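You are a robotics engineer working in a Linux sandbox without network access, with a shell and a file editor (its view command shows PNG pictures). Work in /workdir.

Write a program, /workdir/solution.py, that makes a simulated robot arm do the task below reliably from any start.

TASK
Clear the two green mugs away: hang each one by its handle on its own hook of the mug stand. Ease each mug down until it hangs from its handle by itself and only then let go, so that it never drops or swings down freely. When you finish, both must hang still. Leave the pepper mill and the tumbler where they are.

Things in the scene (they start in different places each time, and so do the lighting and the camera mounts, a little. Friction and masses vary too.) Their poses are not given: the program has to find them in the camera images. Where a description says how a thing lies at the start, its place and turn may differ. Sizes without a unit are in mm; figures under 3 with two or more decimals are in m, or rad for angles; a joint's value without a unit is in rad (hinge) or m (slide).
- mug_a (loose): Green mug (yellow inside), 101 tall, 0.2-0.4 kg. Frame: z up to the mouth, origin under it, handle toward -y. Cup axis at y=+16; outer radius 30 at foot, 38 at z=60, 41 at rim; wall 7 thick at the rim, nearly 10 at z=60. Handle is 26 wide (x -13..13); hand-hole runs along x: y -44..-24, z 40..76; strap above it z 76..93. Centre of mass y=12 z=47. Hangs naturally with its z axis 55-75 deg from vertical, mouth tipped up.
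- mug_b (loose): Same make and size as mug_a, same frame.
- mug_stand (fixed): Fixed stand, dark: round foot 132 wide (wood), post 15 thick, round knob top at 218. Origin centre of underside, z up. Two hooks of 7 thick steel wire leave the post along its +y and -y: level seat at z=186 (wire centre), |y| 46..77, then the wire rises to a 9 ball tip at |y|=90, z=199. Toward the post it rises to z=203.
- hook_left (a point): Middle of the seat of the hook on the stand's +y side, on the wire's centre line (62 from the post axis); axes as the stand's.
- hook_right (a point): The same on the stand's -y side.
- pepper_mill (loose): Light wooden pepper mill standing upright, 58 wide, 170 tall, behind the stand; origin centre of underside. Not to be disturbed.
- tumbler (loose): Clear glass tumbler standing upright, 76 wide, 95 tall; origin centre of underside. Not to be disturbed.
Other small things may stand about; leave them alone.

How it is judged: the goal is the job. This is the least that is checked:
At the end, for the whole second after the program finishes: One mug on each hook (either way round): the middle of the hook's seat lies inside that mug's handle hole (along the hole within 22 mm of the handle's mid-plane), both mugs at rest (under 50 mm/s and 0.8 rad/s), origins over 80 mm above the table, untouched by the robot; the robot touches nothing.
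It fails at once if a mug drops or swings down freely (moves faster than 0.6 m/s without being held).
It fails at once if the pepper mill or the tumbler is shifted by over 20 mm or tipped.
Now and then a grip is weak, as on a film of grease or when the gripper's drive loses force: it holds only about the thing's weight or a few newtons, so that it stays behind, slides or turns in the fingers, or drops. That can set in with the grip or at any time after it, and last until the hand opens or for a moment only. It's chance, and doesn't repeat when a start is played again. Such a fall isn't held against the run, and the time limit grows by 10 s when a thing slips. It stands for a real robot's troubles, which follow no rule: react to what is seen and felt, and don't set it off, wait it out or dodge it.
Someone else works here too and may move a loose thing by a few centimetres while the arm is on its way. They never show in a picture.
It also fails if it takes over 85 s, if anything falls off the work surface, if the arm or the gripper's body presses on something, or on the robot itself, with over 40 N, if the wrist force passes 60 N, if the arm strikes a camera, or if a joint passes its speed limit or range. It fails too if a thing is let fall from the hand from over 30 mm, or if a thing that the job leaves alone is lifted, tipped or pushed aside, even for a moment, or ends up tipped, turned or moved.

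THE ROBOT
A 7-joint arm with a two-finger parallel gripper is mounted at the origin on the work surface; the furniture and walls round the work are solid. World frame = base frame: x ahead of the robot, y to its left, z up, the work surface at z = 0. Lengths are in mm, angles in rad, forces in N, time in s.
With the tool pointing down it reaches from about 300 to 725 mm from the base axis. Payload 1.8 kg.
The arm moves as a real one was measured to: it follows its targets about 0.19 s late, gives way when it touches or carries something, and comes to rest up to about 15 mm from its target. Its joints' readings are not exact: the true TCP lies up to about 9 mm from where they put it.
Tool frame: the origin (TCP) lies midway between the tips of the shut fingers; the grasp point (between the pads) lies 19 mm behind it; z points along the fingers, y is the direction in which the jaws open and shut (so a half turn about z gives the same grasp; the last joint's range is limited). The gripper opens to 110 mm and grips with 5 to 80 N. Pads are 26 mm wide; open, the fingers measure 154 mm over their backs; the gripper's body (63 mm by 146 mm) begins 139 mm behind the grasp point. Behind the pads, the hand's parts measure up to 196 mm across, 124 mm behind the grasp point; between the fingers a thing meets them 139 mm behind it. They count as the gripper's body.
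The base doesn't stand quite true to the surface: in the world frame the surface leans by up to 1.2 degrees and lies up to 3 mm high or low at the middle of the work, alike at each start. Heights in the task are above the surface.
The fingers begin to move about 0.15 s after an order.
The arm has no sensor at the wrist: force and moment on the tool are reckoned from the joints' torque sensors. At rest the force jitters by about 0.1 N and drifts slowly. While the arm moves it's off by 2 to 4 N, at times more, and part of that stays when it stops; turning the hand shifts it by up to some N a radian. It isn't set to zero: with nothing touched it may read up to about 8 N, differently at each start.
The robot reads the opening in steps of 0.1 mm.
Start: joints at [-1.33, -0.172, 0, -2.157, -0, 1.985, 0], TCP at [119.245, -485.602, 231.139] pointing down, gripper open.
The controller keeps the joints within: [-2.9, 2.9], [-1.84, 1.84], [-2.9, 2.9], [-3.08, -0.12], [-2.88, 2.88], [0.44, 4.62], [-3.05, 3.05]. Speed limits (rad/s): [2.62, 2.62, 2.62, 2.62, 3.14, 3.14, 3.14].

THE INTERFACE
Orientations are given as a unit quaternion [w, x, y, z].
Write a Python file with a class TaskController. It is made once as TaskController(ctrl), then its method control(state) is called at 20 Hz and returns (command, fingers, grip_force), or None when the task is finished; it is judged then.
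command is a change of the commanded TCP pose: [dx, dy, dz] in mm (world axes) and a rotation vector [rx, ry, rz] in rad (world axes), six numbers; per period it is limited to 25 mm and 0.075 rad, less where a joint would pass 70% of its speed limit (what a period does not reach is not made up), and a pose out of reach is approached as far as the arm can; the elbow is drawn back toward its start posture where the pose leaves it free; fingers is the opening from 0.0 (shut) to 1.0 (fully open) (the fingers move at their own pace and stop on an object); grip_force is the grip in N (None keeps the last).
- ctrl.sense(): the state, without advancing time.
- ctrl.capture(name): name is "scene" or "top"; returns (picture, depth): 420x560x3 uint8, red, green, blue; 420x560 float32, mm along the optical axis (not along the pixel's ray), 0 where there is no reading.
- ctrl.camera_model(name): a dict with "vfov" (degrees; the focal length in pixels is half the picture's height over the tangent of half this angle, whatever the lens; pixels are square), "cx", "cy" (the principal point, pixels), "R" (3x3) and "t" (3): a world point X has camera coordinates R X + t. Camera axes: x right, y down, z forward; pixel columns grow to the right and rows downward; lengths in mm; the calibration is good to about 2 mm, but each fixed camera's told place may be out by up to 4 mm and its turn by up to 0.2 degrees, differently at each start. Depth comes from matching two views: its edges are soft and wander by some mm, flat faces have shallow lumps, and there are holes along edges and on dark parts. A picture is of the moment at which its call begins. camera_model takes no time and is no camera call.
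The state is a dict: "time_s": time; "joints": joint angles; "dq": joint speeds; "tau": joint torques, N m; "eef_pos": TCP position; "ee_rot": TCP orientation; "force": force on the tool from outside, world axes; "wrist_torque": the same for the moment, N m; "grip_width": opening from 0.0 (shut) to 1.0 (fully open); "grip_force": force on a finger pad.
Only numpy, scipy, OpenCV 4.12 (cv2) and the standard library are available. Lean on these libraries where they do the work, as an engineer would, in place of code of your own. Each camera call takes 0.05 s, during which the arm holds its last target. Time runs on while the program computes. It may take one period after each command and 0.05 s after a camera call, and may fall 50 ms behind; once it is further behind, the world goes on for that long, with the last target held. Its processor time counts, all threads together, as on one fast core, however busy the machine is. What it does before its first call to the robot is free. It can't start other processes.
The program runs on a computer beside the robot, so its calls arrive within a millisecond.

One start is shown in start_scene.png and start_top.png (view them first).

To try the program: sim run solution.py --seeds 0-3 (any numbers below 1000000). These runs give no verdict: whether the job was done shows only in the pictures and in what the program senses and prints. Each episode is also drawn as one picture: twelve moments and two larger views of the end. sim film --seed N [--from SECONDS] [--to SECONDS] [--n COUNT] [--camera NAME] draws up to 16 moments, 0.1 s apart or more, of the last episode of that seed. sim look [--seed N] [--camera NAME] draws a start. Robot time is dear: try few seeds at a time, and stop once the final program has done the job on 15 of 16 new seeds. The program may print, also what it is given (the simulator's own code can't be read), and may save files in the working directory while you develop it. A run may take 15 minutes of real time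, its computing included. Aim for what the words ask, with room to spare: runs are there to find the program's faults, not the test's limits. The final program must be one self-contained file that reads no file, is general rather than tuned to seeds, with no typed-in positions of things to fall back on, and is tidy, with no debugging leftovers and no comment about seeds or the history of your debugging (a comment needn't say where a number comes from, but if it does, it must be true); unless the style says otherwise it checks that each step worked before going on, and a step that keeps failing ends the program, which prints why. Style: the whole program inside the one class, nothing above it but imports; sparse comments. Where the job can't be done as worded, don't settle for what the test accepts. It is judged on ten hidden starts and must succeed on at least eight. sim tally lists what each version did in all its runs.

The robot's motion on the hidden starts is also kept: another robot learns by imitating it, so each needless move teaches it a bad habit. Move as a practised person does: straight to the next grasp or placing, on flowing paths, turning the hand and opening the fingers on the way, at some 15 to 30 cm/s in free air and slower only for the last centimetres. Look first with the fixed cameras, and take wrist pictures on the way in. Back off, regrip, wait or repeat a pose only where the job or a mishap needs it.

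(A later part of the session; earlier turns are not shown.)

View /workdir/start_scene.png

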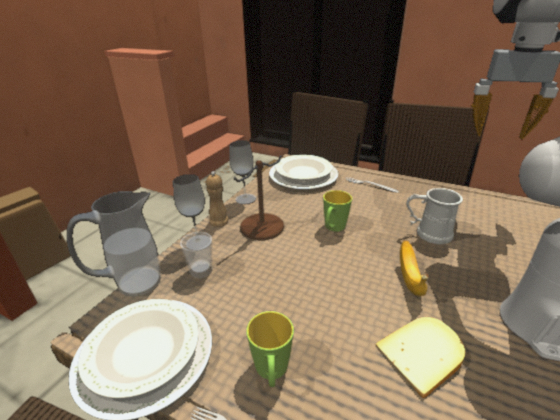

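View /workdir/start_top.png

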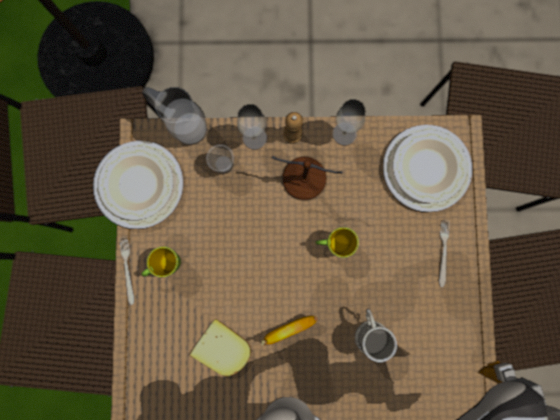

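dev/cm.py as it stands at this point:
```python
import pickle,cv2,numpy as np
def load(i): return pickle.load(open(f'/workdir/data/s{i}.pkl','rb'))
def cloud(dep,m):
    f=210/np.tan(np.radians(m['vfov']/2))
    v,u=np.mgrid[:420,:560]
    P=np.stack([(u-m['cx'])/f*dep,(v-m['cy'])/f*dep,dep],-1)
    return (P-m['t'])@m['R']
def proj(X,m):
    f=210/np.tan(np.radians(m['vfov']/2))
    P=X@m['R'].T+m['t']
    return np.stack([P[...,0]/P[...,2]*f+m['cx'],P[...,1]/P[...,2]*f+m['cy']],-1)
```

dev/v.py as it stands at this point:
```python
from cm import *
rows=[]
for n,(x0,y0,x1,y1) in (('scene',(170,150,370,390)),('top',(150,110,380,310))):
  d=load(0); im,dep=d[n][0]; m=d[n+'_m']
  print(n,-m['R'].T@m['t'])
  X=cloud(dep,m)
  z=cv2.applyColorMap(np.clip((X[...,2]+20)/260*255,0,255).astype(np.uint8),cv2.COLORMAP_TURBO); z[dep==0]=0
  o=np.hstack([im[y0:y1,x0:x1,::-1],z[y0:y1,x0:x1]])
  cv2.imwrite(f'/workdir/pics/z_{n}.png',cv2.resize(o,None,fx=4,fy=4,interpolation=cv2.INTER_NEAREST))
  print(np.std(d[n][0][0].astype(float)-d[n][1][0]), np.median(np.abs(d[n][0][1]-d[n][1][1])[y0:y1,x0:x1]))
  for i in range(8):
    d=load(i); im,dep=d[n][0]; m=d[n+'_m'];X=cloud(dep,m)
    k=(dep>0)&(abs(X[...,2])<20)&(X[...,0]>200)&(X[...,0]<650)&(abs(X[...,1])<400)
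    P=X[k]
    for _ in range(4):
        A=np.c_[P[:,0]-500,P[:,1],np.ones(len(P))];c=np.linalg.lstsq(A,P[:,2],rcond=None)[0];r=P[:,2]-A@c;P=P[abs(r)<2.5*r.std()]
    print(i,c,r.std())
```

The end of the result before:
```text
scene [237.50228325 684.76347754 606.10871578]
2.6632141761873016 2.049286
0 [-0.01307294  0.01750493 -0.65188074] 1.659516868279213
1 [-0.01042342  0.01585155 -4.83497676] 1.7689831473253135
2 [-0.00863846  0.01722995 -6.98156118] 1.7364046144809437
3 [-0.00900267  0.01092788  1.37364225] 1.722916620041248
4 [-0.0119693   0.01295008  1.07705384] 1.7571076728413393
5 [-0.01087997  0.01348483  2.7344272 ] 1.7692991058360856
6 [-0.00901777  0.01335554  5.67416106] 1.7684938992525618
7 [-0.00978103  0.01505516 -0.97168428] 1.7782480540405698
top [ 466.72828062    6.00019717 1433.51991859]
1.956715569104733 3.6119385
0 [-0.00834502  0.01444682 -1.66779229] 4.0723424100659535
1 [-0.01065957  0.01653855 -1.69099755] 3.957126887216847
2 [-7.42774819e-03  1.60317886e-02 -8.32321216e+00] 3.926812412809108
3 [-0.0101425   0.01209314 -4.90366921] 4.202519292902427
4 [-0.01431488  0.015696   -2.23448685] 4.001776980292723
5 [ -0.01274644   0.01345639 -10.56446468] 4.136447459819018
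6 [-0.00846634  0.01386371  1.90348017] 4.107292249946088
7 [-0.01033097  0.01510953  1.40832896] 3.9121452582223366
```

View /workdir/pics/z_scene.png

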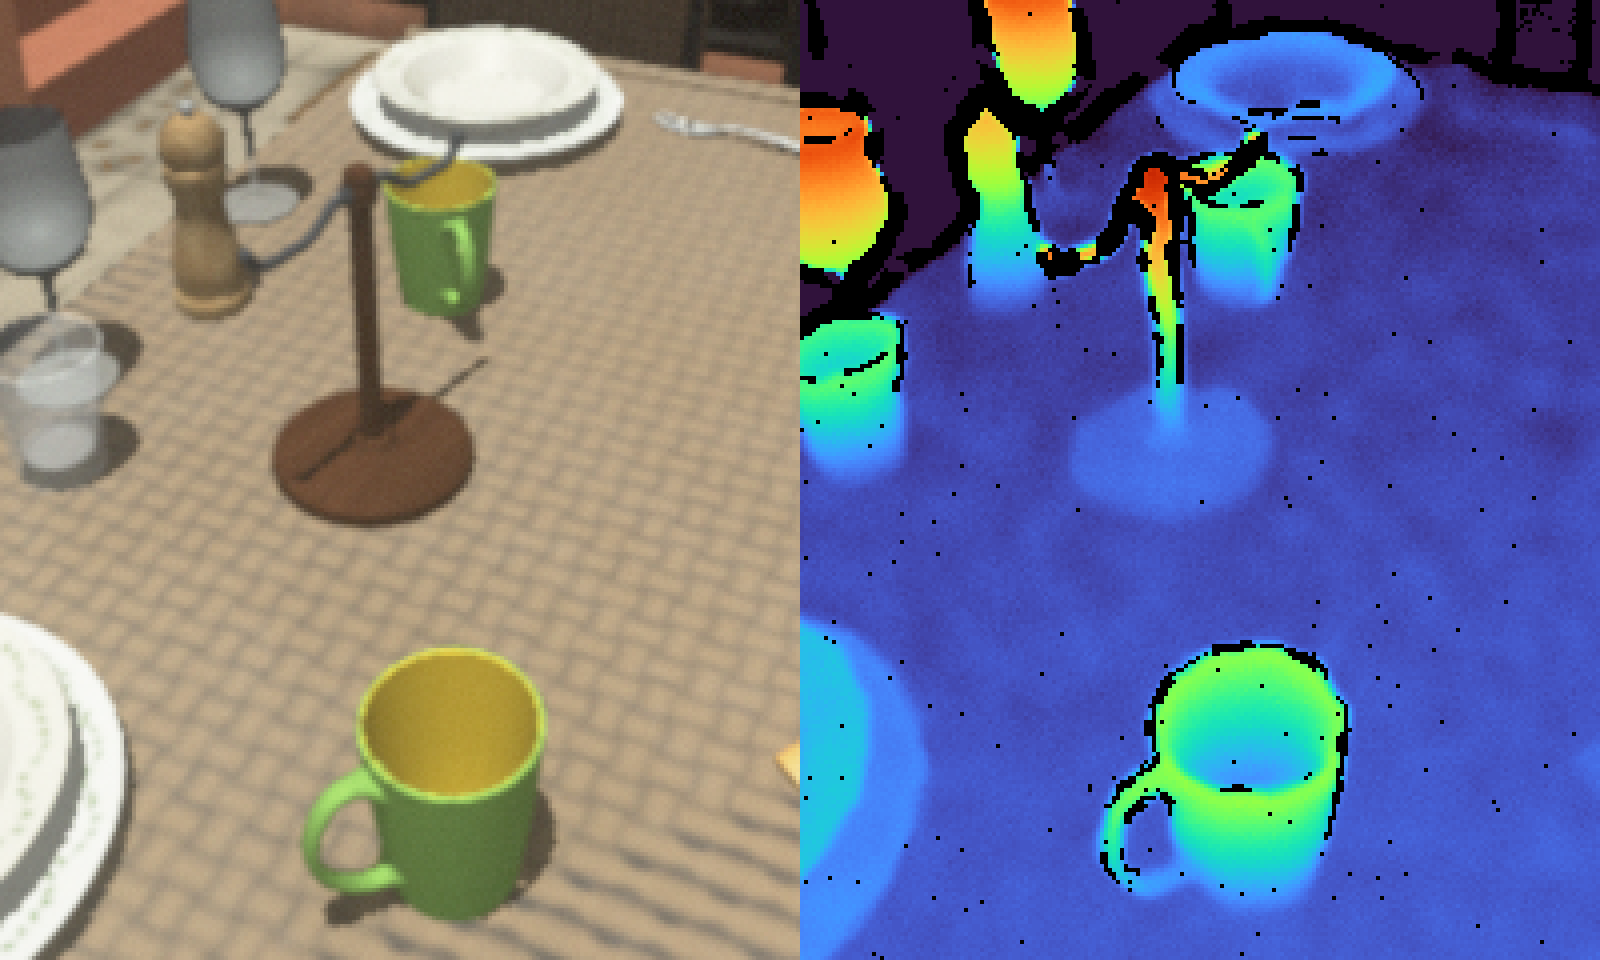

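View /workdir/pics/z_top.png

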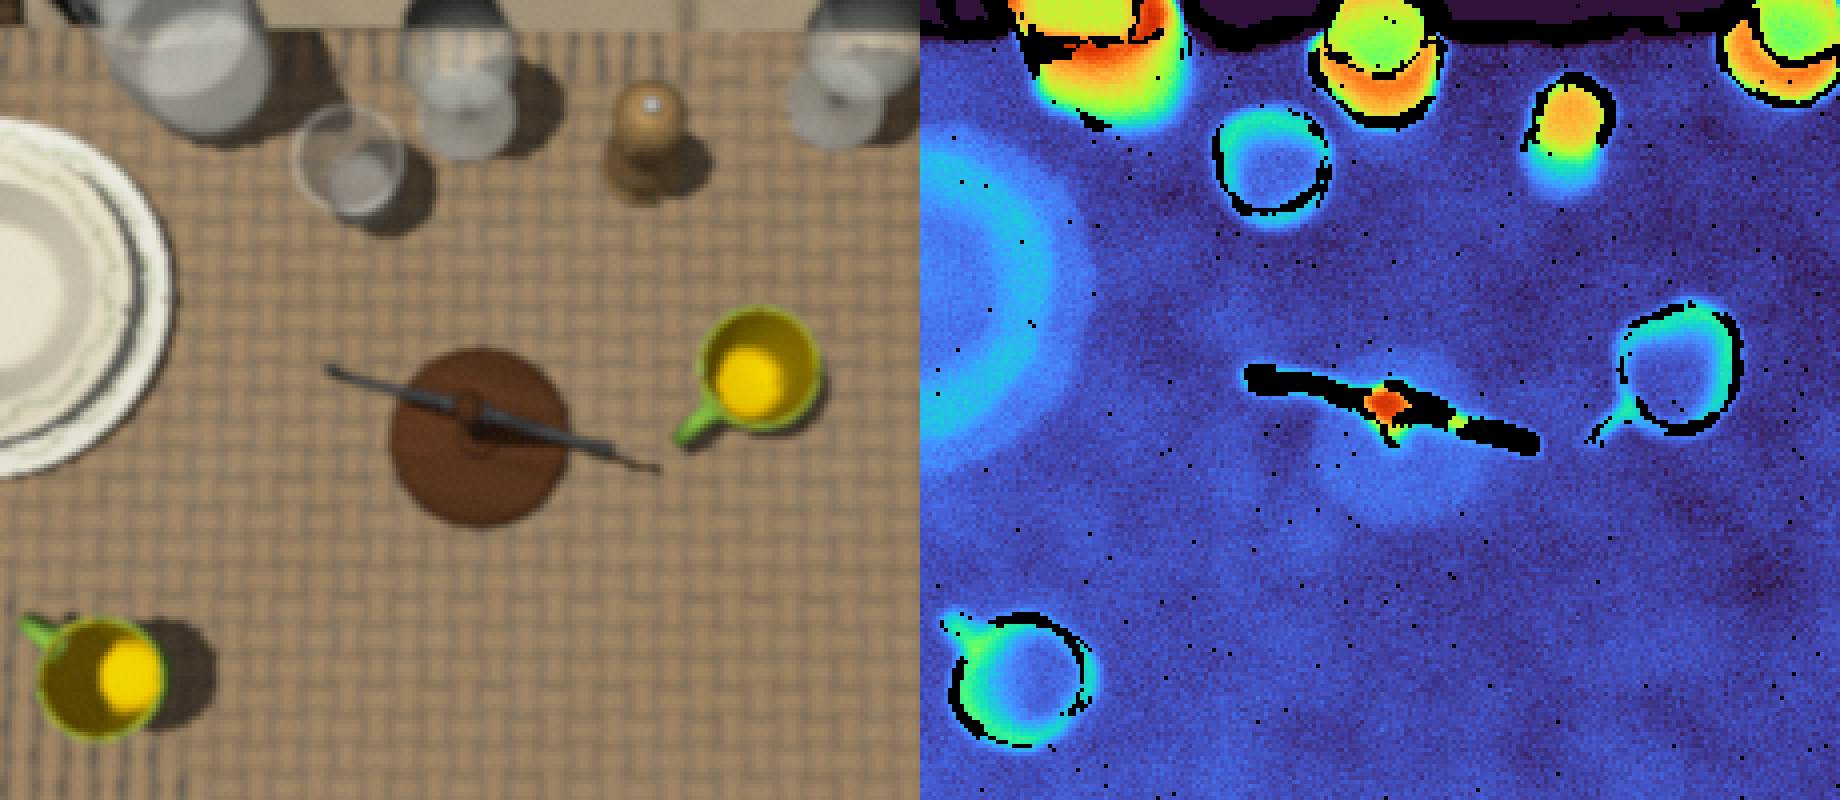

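```bash
cd /workdir; cat > dev/v.py <<'E'
from cm import *
rows=[]
for i in (3,6):
  r=[]
  for n in ('scene','top'):
    d=load(i); im=d[n][0][0].astype(np.float32)
    f=im[...,1]-(im[...,0]+im[...,2])/2
    r.append(np.clip(f*3+60,0,255))
    g=(im[...,1]-im[...,0])/(im.sum(-1)+30)
    r.append(np.clip(g*800+128,0,255))
  rows.append(np.hstack([x[100:420,100:500] for x in r]))
cv2.imwrite('/workdir/pics/f.png',np.vstack(rows).astype(np.uint8))
r=[]
for i in range(8):
    d=load(i); im=np.mean([c[0] for c in d['scene']],0)
    r.append(cv2.resize(im[140:300,200:330,::-1],None,fx=3.5,fy=3.5,interpolation=cv2.INTER_CUBIC))
cv2.imwrite('/workdir/pics/st.png',np.vstack([np.hstack(r[:4]),np.hstack(r[4:])]).clip(0,255).astype(np.uint8))
E
python3 dev/v.py
```

View /workdir/pics/f.png

View /workdir/pics/st.png

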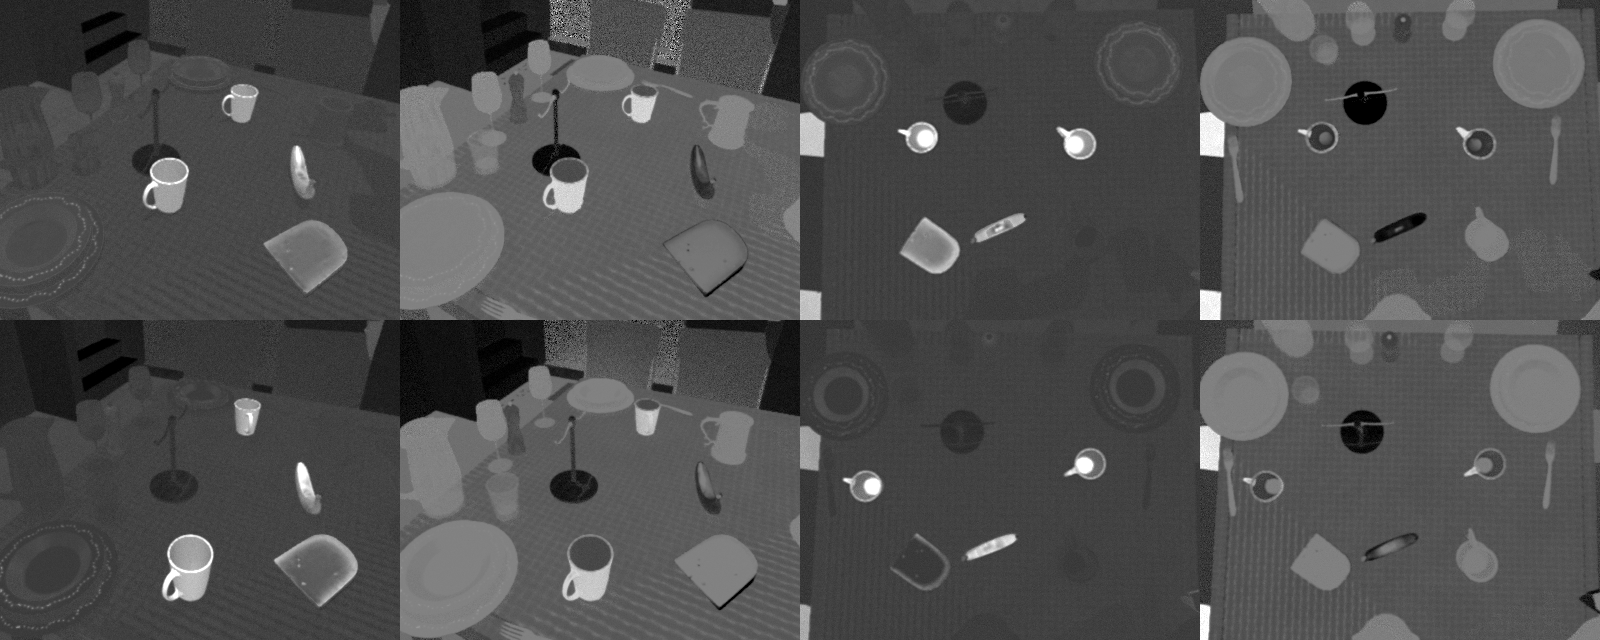

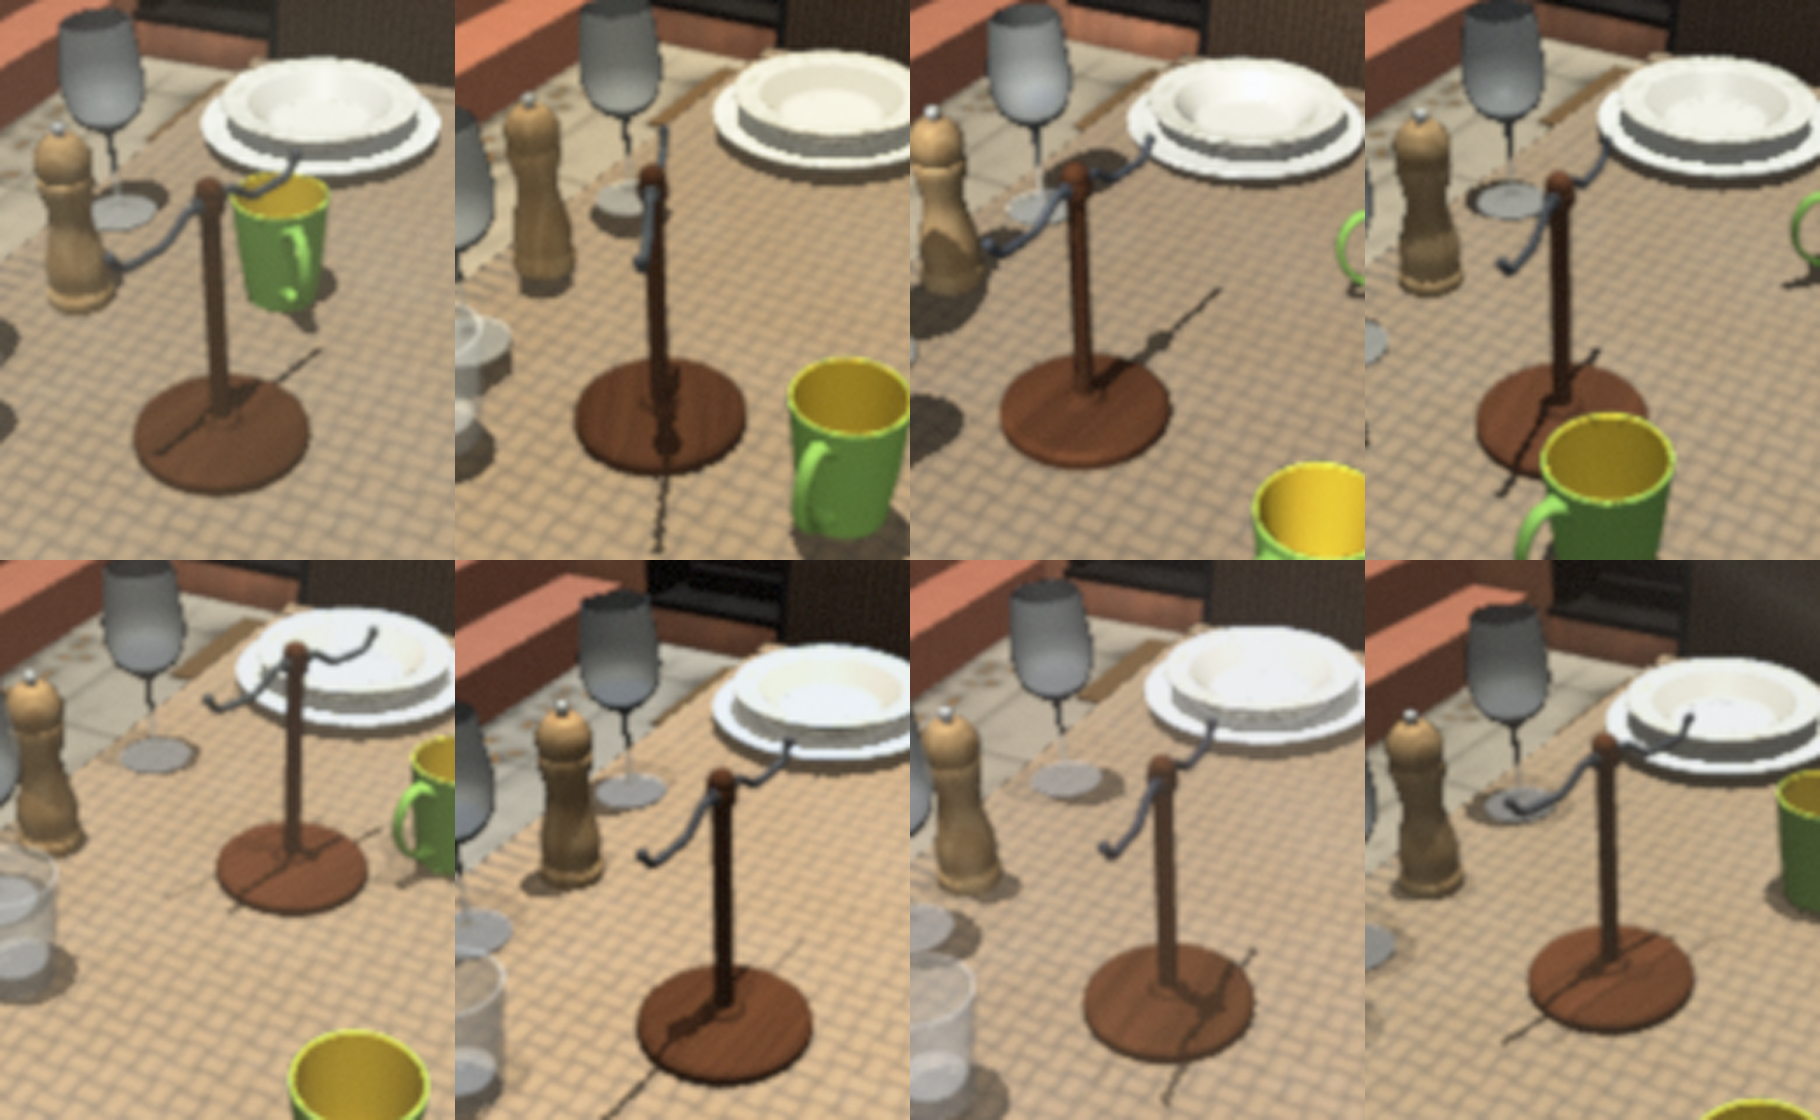

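```bash
cd /workdir; cat > dev/p1.py <<'E'
import numpy as np, cv2
from scipy import ndimage as ndi, interpolate, spatial
from scipy.spatial.transform import Rotation as Rot
class P:
    HANDLE=[(-22,87,4.5,9),(-35,84,4,7),(-47,74,4,6),(-52,58,4,6),(-49,42,4,6),(-40,30,4,6),(-28,22,4,7),(-16,19,4.5,9)]
    def __init__(s): s.build()
    def build(s):
        s.lo=np.array([-80.,-95,-40]); g=[np.arange(l,h+1,1.) for l,h in zip(s.lo,(80,95,140))]
        x,y,z=np.meshgrid(*g,indexing='ij',sparse=True)
        r=np.hypot(x,y-16)-np.interp(z,[0,30,60,101],[30,34.7,38,41])
        h=np.abs(z-50.5)-50.5
        a,b=r+2,h+2
        cup=np.hypot(np.maximum(a,0),np.maximum(b,0))+np.minimum(np.maximum(a,b),0)-2
        H=np.array(s.HANDLE,float); c=interpolate.CubicSpline(np.arange(len(H)),H)(np.linspace(0,len(H)-1,300))
        yz=np.stack(np.broadcast_arrays(y[0],z[0]),-1)
        d,i=spatial.cKDTree(c[:,:2]).query(yz)
        t,w=c[i,2],c[i,3]
        han=np.hypot(d,np.maximum(np.abs(x)-(w-t),0))-t
        s.sdf=np.minimum(cup,han).astype(np.float32)
    def dist(s,p): return ndi.map_coordinates(s.sdf,(p-s.lo).reshape(-1,3).T,order=1,mode='nearest').reshape(p.shape[:-1])
    def grad(s,p):
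        e=np.eye(3)*.7
        return (s.dist(p[:,None]+e)-s.dist(p[:,None]-e))/1.4
    def cam(s,m):
        return dict(R=m['R'],o=-m['R'].T@m['t'],f=210/np.tan(np.radians(m['vfov']/2)),c=np.array([m['cx'],m['cy']]))
    def proj(s,c,X):
        P=(X-c['o'])@c['R'].T
        return P[...,:2]/P[...,2:]*c['f']+c['c']
    def rays(s,c,uv):
        return np.c_[(uv-c['c'])/c['f'],np.ones(len(uv))]@c['R']
    def samp(s,im,uv): return ndi.map_coordinates(im,[uv[...,1],uv[...,0]],order=1,mode='nearest')
    def outline(s,c,im,centre,rad=85):
        im=im.astype(np.float32); F=im[...,1]-(im[...,0]+im[...,2])/2
        u=s.proj(c,centre); r=rad*c['f']/np.linalg.norm(centre-c['o'])
        Fs=cv2.GaussianBlur(F,(0,0),.7)
        m=(Fs>20).astype(np.uint8)
        cs=cv2.findContours(m,cv2.RETR_LIST,cv2.CHAIN_APPROX_NONE)[0]
        uv=np.vstack([k[:,0] for k in cs if len(k)>8]).astype(float)
        uv=uv[np.linalg.norm(uv-u,axis=1)<r]
        n=-np.stack([s.samp(cv2.Sobel(Fs,-1,1,0),uv),s.samp(cv2.Sobel(Fs,-1,0,1),uv)],1); n/=np.linalg.norm(n,axis=1)[:,None]+1e-9
        t=np.arange(-3,3.1,.5)
        pr=s.samp(Fs,uv[:,None]+n[:,None]*t[:,None])
        g=np.maximum(pr[:,:-1]-pr[:,1:],0)**3
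        e=(g*(t[:-1]+.25)).sum(1)/(g.sum(1)+1e-9)
        return uv+n*e[:,None],n
    def fit(s,views,R,p,free=None,it=25):
        for k in range(it):
            Js,rs,ws=[],[],[]; sc=max(1.5,15*.7**k)
            for c,uv,n in views:
                d=s.rays(c,uv); d/=np.linalg.norm(d,axis=1)[:,None]; d=d@R; o=(c['o']-p)@R
                t0=d@(np.array([0,0,50])-o)
                Q=o+d[:,None]*(t0[:,None]+np.arange(-70,71,2.))[...,None]
                D=s.dist(Q); i=D.argmin(1); q=Q[np.arange(len(i)),i]; r=D.min(1)
                g=s.grad(q); g-=d*(g*d).sum(1)[:,None]; g/=np.linalg.norm(g,axis=1)[:,None]+1e-6
                g=g@R.T; qw=q@R.T
                ok=((g@c['R'].T)[:,:2]*n).sum(1)>.3
                Js.append(np.c_[g,np.cross(qw,g)]); rs.append(r); ws.append(ok/(1+(r/sc)**2))
            J,r,w=np.vstack(Js),np.concatenate(rs),np.concatenate(ws)
            L=np.diag(free)
            dx=np.linalg.solve(J.T@(J*w[:,None])+L,J.T@(w*r))
            p=p+dx[:3]; R=Rot.from_rotvec(dx[3:]).as_matrix()@R
        return R,p,r,w
    def cloud(s,c,dep):
        v,u=np.mgrid[:420,:560]
        return c['o']+(s.rays(c,np.c_[u.ravel(),v.ravel()])*dep.reshape(-1,1)).reshape(420,560,3)
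    def find(s,c,im,dep):
        X=s.cloud(c,dep); im=im.astype(np.float32); F=im[...,1]-(im[...,0]+im[...,2])/2
        G=(im[...,1]-im[...,0])/(im.sum(-1)+30)
        n,lab,stt,cen=cv2.connectedComponentsWithStats((F>20).astype(np.uint8))
        out=[]
        for i in range(1,n):
            m=lab==i
            if not 300<stt[i,4]<2500 or (G[m]>.04).sum()<15: continue
            z=X[m&(dep>0)][:,2]
            if np.median(z)<0: continue
            dt=cv2.distanceTransform(m.astype(np.uint8),cv2.DIST_L2,5); v,u=np.unravel_index(dt.argmax(),dt.shape)
            vv,uu=np.nonzero(m); k=np.hypot(vv-v,uu-u)>dt.max()+3
            ce,ha=[(lambda d:c['o']+d*(90-c['o'][2])/d[2])(s.rays(c,np.array([a],float))[0]) for a in ((u,v),(uu[k].mean(),vv[k].mean()))]
            a=np.arctan2(*(ha-ce)[1::-1])
            R=Rot.from_euler('z',a+np.pi/2).as_matrix()
            out.append((R,np.r_[ce[:2],0]-R@[0,16,0]))
        return out
E
cat > dev/v.py <<'E'
from cm import *
from p1 import *
s=P(); tiles=[]
up=np.array([.0105,-.0145,1]); up/=np.linalg.norm(up); R0=Rot.align_vectors([up],[[0,0,1]])[0].as_matrix()
for i in range(8):
    d=load(i); cs={n:s.cam(d[n+'_m']) for n in('top','scene')}; ims={n:np.mean([c[0] for c in d[n]],0) for n in cs}
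    for R,p in s.find(cs['top'],ims['top'],d['top'][0][1]):
        V=[(cs[n],*s.outline(cs[n],ims[n],p+[0,0,50])) for n in cs]
        Rt,pt,r,w=s.fit(V[:1],R0@R,p,[1,1,1e9,1e12,1e12,1])
        Rs,ps,r2,w2=s.fit(V[1:],Rt,pt,[1,1,1,1e12,1e12,1])
        print(i,pt.round(1),ps.round(1),[np.degrees(np.arctan2(-X[1,1],-X[0,1])).round(1) for X in (Rt,Rs)],np.median(abs(r)).round(2),np.median(abs(r2)).round(2),np.median(r).round(2),np.median(r2).round(2))
        y,z=np.meshgrid(np.arange(-70,70,.4),np.arange(115,-15,-.4))
        uv=s.proj(cs['scene'],np.stack([y*0,y,z],-1)@Rs.T+ps).astype(np.float32)
        t=cv2.remap(ims['scene'].astype(np.float32)[...,::-1],uv[...,0],uv[...,1],cv2.INTER_CUBIC).clip(0,255).astype(np.uint8)
        D=s.dist(np.stack([y*0,y,z],-1)); t[abs(D)<.25]=(0,0,255)
        tiles.append(t)
cv2.imwrite('/workdir/pics/h.png',np.vstack([np.hstack(tiles[k:k+4]) for k in range(0,16,4)]))
E
python3 dev/v.py
```

View /workdir/pics/h.png

```text
0 [ 615.4 -101.5    0. ] [ 612.8 -111.   -10.2] [np.float64(131.5), np.float64(125.8)] 1.1 1.1 1.0 -0.43
0 [422.7 341.    0. ] [416.6 337.9   9.5] [np.float64(57.0), np.float64(53.7)] 1.45 0.37 0.27 -0.25
1 [ 496.4 -367.3    0. ] [ 495.5 -362.4   -5.3] [np.float64(-85.2), np.float64(-103.4)] 1.39 0.77 0.51 0.01
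1 [467.1 141.8   0. ] [4.711e+02 1.399e+02 4.000e-01] [np.float64(88.8), np.float64(88.2)] 0.95 0.55 0.89 -0.03
2 [ 473.  -192.2    0. ] [ 471.6 -191.2   -9.5] [np.float64(41.5), np.float64(36.5)] 1.05 0.84 0.85 -0.4
2 [403.7 199.3   0. ] [400.2 201.2  -0. ] [np.float64(72.2), np.float64(68.2)] 2.0 0.38 0.98 -0.16
3 [515.9 210.4   0. ] [516.3 218.1   7.7] [np.float64(73.6), np.float64(70.9)] 1.31 0.6 1.31 -0.24
3 [ 497.4 -221.9    0. ] [ 5.006e+02 -2.153e+02  1.000e-01] [np.float64(49.9), np.float64(45.9)] 0.68 0.7 0.39 -0.43
4 [ 507.  -135.8    0. ] [ 5.134e+02 -1.371e+02 -1.000e-01] [np.float64(67.1), np.float64(64.6)] 0.84 0.9 0.47 -0.39
4 [427.4 248.4   0. ] [430.2 242.9   5.4] [np.float64(96.3), np.float64(97.2)] 1.21 0.53 0.48 -0.11
5 [ 464.1 -252.9    0. ] [ 466.7 -258.8   -3.9] [np.float64(-50.7), np.float64(-71.7)] 4.09 1.29 -0.37 -0.05
5 [379.5 334.8  -0. ] [386.8 336.6   9.2] [np.float64(145.7), np.float64(123.0)] 3.59 1.05 -0.7 0.21
6 [ 498.5 -292.2    0. ] [ 500.1 -295.    -4.8] [np.float64(-80.3), np.float64(-85.6)] 4.76 1.03 -3.47 -0.5
6 [425.3 350.8   0. ] [427.5 350.4  10.6] [np.float64(76.6), np.float64(74.2)] 3.88 0.37 -3.88 -0.12
7 [ 513.3 -182.3    0. ] [ 514.1 -174.4   -1.5] [np.float64(-88.6), np.float64(-55.1)] 3.51 0.95 0.46 -0.41
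7 [398.4 252.4   0. ] [405.  250.4   6.1] [np.float64(92.6), np.float64(52.5)] 3.43 0.56 0.65 -0.35
```

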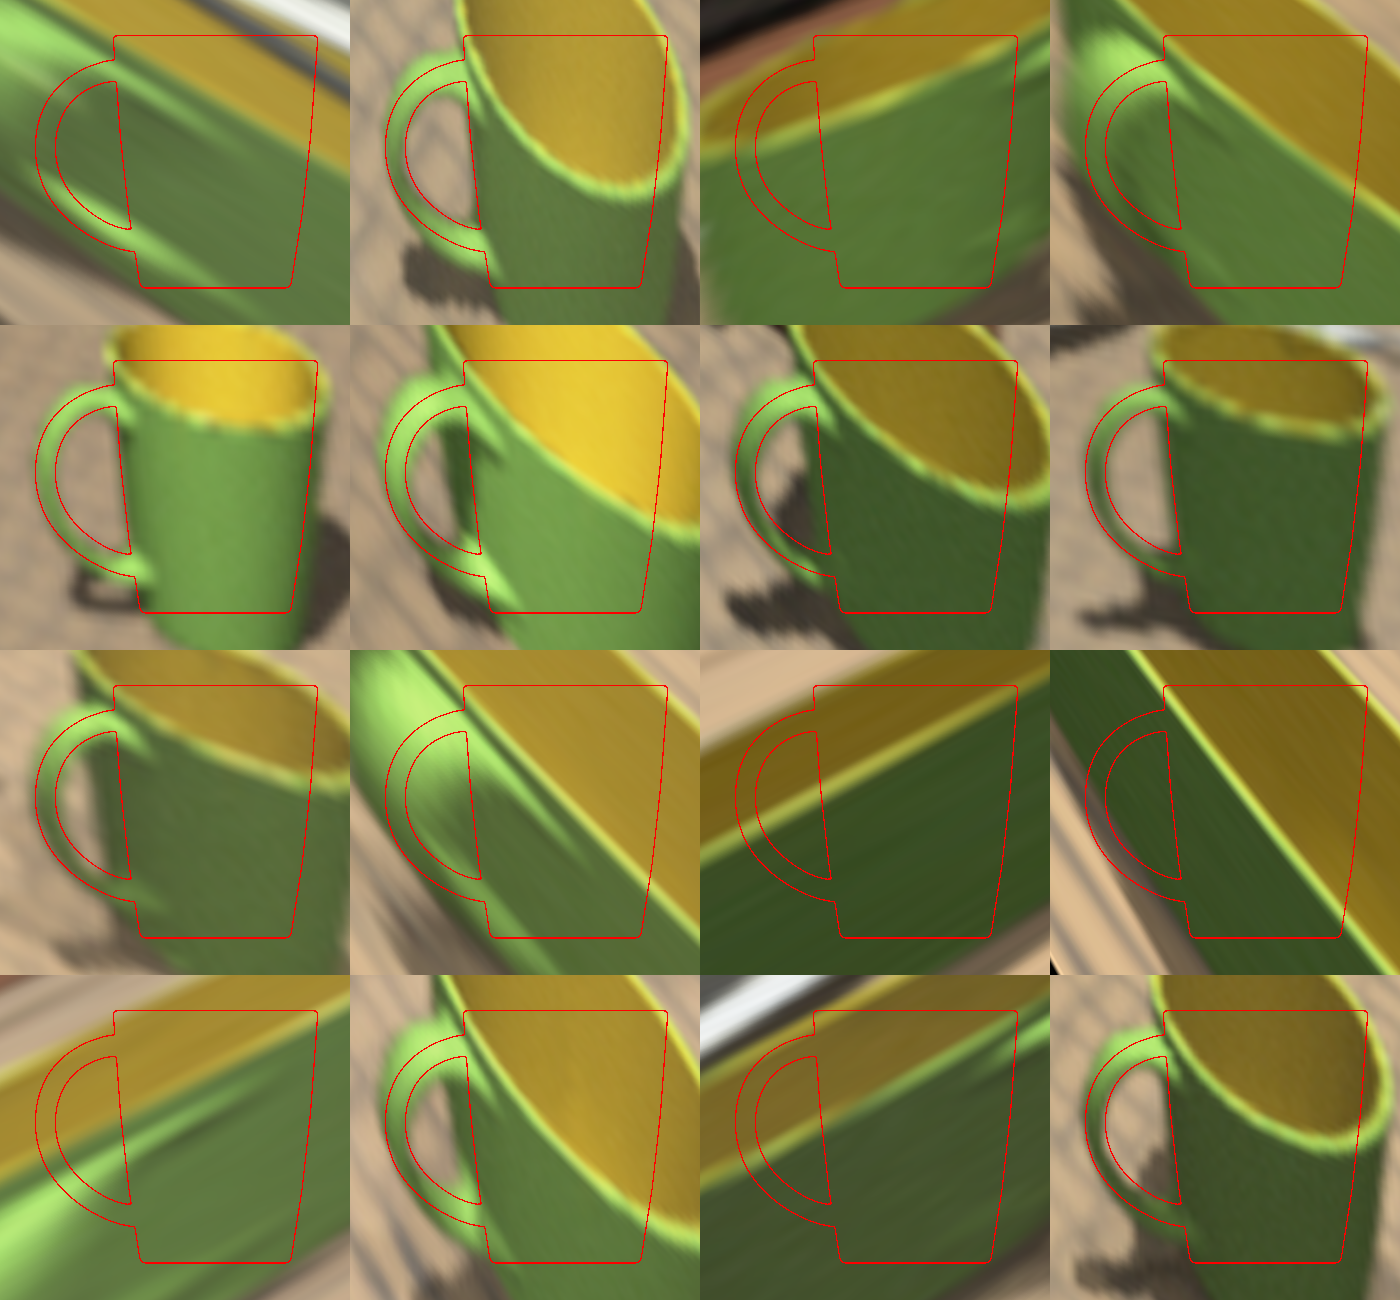

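```bash
cd /workdir; python3 - <<'E'
import re
t=open('dev/p1.py').read()
t=t.replace("m=(Fs>20).astype(np.uint8)","m=(Fs>.15*cv2.GaussianBlur(im[...,1],(0,0),.7)+2).astype(np.uint8)")
t=t.replace("(F>20).astype","(F>.15*im[...,1]+2).astype")
open('dev/p1.py','w').write(t)
E
python3 dev/v.py; cat > dev/v2.py <<'E'
from cm import *
rows=[]
for i in (2,5,6):
  r=[]
  for n in ('scene','top'):
    d=load(i); im=d[n][0][0].astype(np.float32)
    f=im[...,1]-(im[...,0]+im[...,2])/2
    r.append(np.clip(f/(im[...,1]+10)*400+60,0,255))
  rows.append(np.hstack(r))
cv2.imwrite('/workdir/pics/f.png',np.vstack(rows).astype(np.uint8))
for i in range(8):
    im=load(i)['scene'][0][0].astype(float); dep=load(i)['scene'][0][1]
    k=np.zeros((420,560),bool); k[85:145,440:560]=1; k&=(dep>0)&(dep<1300)&(im[...,2]<.45*im[...,1])
    print(i,im[k].mean(0),k.sum())
E
python3 dev/v2.py
python3 - <<'E'
import numpy as np
from scipy.spatial.transform import Rotation as R
def fk(q):
    a=[0,0,0,82.5,-82.5,0,88]; d=[333,0,316,0,384,0,0]; al=np.array([0,-1,1,1,-1,1,1])*np.pi/2
    T=np.eye(4)
    for i in range(7):
        c,s,ca,sa=np.cos(q[i]),np.sin(q[i]),np.cos(al[i]),np.sin(al[i])
        T=T@np.array([[c,-s,0,a[i]],[s*ca,c*ca,-sa,-sa*d[i]],[s*sa,c*sa,ca,ca*d[i]],[0,0,0,1]])
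    return T
import pickle
st=pickle.load(open('/workdir/data/s0.pkl','rb'))['st']
T=fk(st['joints']); print(T, T[:3,:3].T@(st['eef_pos']-T[:3,3]), R.from_quat(st['ee_rot'],scalar_first=True).as_matrix())
E
```

View /workdir/pics/f.png

```text
0 [ 615.3 -101.6    0. ] [ 611.2 -114.8  -11.7] [np.float64(131.2), np.float64(136.1)] 1.19 1.15 1.07 -0.42
0 [423.1 340.7   0. ] [416.5 337.9   9.5] [np.float64(55.2), np.float64(53.7)] 1.18 0.34 0.34 -0.22
1 [ 500.9 -337.1    0. ] [ 506.8 -339.9   -8.6] [np.float64(67.9), np.float64(65.5)] 0.61 0.75 -0.06 -0.48
1 [467.  141.9   0. ] [4.712e+02 1.398e+02 3.000e-01] [np.float64(88.9), np.float64(88.3)] 1.0 0.55 0.99 -0.04
2 [ 472.3 -192.4    0. ] [ 471.7 -193.3  -10.9] [np.float64(41.2), np.float64(36.0)] 1.06 0.81 0.85 -0.39
2 [402.8 199.    0. ] [ 3.998e+02  2.007e+02 -3.000e-01] [np.float64(71.2), np.float64(68.1)] 1.62 0.46 1.54 -0.22
3 [515.8 210.5   0. ] [516.2 218.4   8. ] [np.float64(73.4), np.float64(71.0)] 1.37 0.58 1.37 -0.24
3 [ 497.5 -221.9    0. ] [ 501.1 -217.    -1. ] [np.float64(49.9), np.float64(45.5)] 0.67 0.77 0.42 -0.39
4 [ 507.  -135.8    0. ] [ 514.  -139.7   -2. ] [np.float64(66.9), np.float64(64.4)] 1.01 0.93 0.44 -0.37
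4 [426.7 248.    0. ] [430.1 242.    4.6] [np.float64(96.5), np.float64(97.1)] 1.13 0.56 0.7 -0.25
5 [ 463.  -227.8   -0. ] [ 473.3 -240.4   -8.9] [np.float64(55.1), np.float64(49.9)] 0.76 1.41 -0.41 -1.01
5 [395.1 340.7   0. ] [399.8 337.    6.5] [np.float64(76.4), np.float64(74.4)] 1.72 0.56 0.18 -0.38
6 [ 489.3 -262.1    0. ] [ 489.8 -265.9   -4.6] [np.float64(116.9), np.float64(125.1)] 1.09 1.12 -0.08 -0.31
6 [424.9 350.5   0. ] [427.7 349.5   9.1] [np.float64(76.3), np.float64(74.0)] 1.41 0.53 -0.02 -0.26
7 [ 502.2 -155.     0. ] [ 495.8 -150.6   -2.2] [np.float64(133.9), np.float64(131.2)] 1.27 0.79 0.72 -0.24
7 [406.1 248.6   0. ] [404.4 250.1   5.9] [np.float64(55.8), np.float64(52.2)] 1.28 0.55 0.79 -0.32
0 [87.86159844 65.97660819 26.40935673] 513
1 [91.71080139 66.59407666 25.25609756] 574
2 [108.99832215  79.52516779  30.0385906 ] 596
3 [73.91913215 55.26035503 21.32938856] 507
4 [86.66148532 62.45941278 22.62003454] 579
5 [73.59021922 52.38279933 18.36424958] 593
6 [99.06849315 71.20547945 26.94863014] 584
7 [63.11764706 45.99754902 17.47058824] 408
[[ 2.38655068e-01 -9.71104298e-01  4.47796269e-04  1.19316563e+02]
 [-9.71102285e-01 -2.38655486e-01 -1.97745430e-03 -4.85428072e+02]
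 [ 2.02718341e-03  3.70735117e-05 -9.99997945e-01  5.80308994e+02]
 [ 0.00000000e+00  0.00000000e+00  0.00000000e+00  1.00000000e+00]] [-1.22745700e-13 -8.20264548e-13  3.48300000e+02] [[ 2.38655068e-01 -9.71104298e-01  4.47796269e-04]
 [-9.71102285e-01 -2.38655486e-01 -1.97745430e-03]
 [ 2.02718341e-03  3.70735117e-05 -9.99997945e-01]]
```

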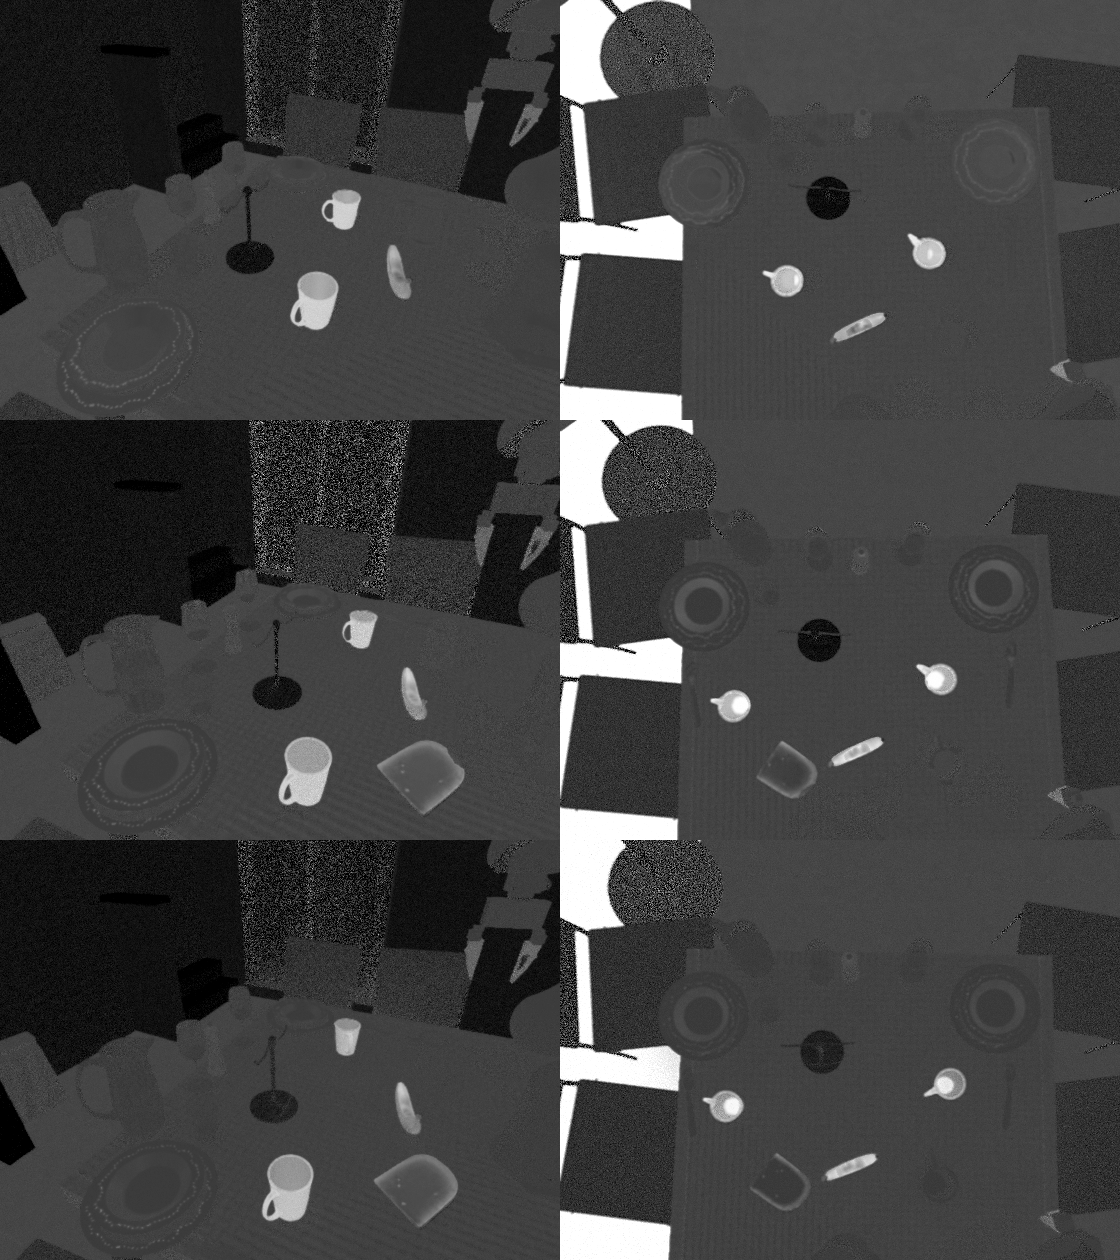

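```bash
cd /workdir; cat > dev/exp1.py <<'E'
import numpy as np, pickle, cv2
from scipy.spatial.transform import Rotation as Rot
exec(open('/workdir/dev/p1.py').read())
DOWN=np.diag([1.,-1,-1])
def mat(v): return Rot.from_rotvec([v[3],v[4],0]).as_matrix()@Rot.from_euler('z',v[5]).as_matrix()@DOWN
def pose(g,yaw,tilt):
    # hand leans toward tool +x by tilt
    ax=np.array([-np.sin(yaw),np.cos(yaw)])*tilt
    return np.r_[g,ax,yaw]
class TaskController:
    def __init__(s,c):
        s.P=P(); s.c=c; s.log=[]; s.pics=[]; s.g=s.run(); s.f=1.; s.F=40; s.cp=None
    def control(s,st):
        s.st=st
        if s.cp is None:
            s.cp=st['eef_pos'].copy(); s.cR=Rot.from_quat(st['ee_rot'],scalar_first=True).as_matrix()
            s.v=np.r_[s.cp-19*s.cR[:,2],0,0,-1.33]
        try: next(s.g)
        except StopIteration:
            pickle.dump((s.log,s.pics,s.m),open('/workdir/data/e1.pkl','wb')); return None
        R=mat(s.v); p=s.v[:3]+19*R[:,2]
        d=np.r_[p-s.cp,Rot.from_matrix(R@s.cR.T).as_rotvec()]
        s.cp,s.cR=p,R
        s.log.append(dict(st,cp=p,cR=R,f=s.f))
        return d,s.f,s.F
    def go(s,v,T):
        v0=s.v.copy(); n=int(T*20)
        for k in range(1,n+1):
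            u=k/n; s.v=v0+(v-v0)*(u*u*(3-2*u)); yield
    def wait(s,T):
        for _ in range(int(T*20)): yield
    def snap(s,tag):
        s.pics.append((tag,s.c.sense(),{n:s.c.capture(n) for n in('scene','top')}))
    def run(s):
        s.m={n:s.c.camera_model(n) for n in('scene','top')}
        s.snap('start')
        ms=s.P.find(s.P.cam(s.m['top']),*s.pics[0][2]['top'])
        R,p=min(ms,key=lambda m:m[1][1]); c=p+R@[0,16,0]; yaw=np.arctan2(-R[1,1],-R[0,1]); print(c,yaw)
        al=np.radians(30)
        g=pose(c+[0,0,76],yaw,al); z=mat(g)[:,2]
        h=g.copy(); h[:3]+=[0,0,75]
        yield from s.go(s.v+[60,20,40,0,0,.5],1)
        yield from s.go(h,2.5); yield from s.wait(1); s.snap('hover')
        yield from s.go(g,1); yield from s.wait(1); s.snap('open')
        s.f=0; s.F=50; yield from s.wait(1.5); s.snap('shut')
        yield from s.go(g+[0,0,150,0,0,0],1.2); yield from s.wait(1); s.snap('lift')
        for th in (30,65):
            v=pose([490,-130,220],0,al-np.radians(th)); yield from s.go(v,1.5); yield from s.wait(1); s.snap('t%d'%th)
        for ax in range(3):
            for d in (2,2,2,-2,-2,-2):
                s.v[ax]+=d; yield from s.wait(.6)
        yield from s.go(s.v+[0,0,-20,0,0,0],2);yield from s.go(s.v+[0,0,20,0,0,0],2)
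        yield from s.go(pose([450,-130,330],0,0),1.2)
        yield from s.go(pose([380,400,380],.3,al),3); yield from s.wait(1); s.snap('close0')
        for i,(y,t) in enumerate(((.46,al-.6),(1.2,al),(2,al),(2,0))):
            yield from s.go(pose([380,400,380],y,t),1.3); yield from s.wait(.7); s.snap('close%d'%(i+1))
        yield from s.go(pose([400,400,330],.3,al-np.radians(65)),2.2)
        for F in (50,30,20,12):
            s.F=F; yield from s.wait(1); s.snap('F%d'%F)
E
sim run dev/exp1.py --seeds 2; ls pics
```

```text
seed 2: ran (52.3 s)
  peaks (forces smoothed over 0.04 s; joint_speed as a share of its limit): {'wrist_N': 8.81, 'joint_speed': 0.5}; upsets: ['mug_a was moved 19 mm at 3.0 s']
  printed:
    [ 461.724325   -202.56809011    0.        ] 0.7724056741149335
seed 2 drawn, picture: /workdir/pics/film_9_2.png
1 run
all_scene.png
all_top.png
f.png
film_9_2.png
h.png
st.png
z_scene.png
z_top.png
```

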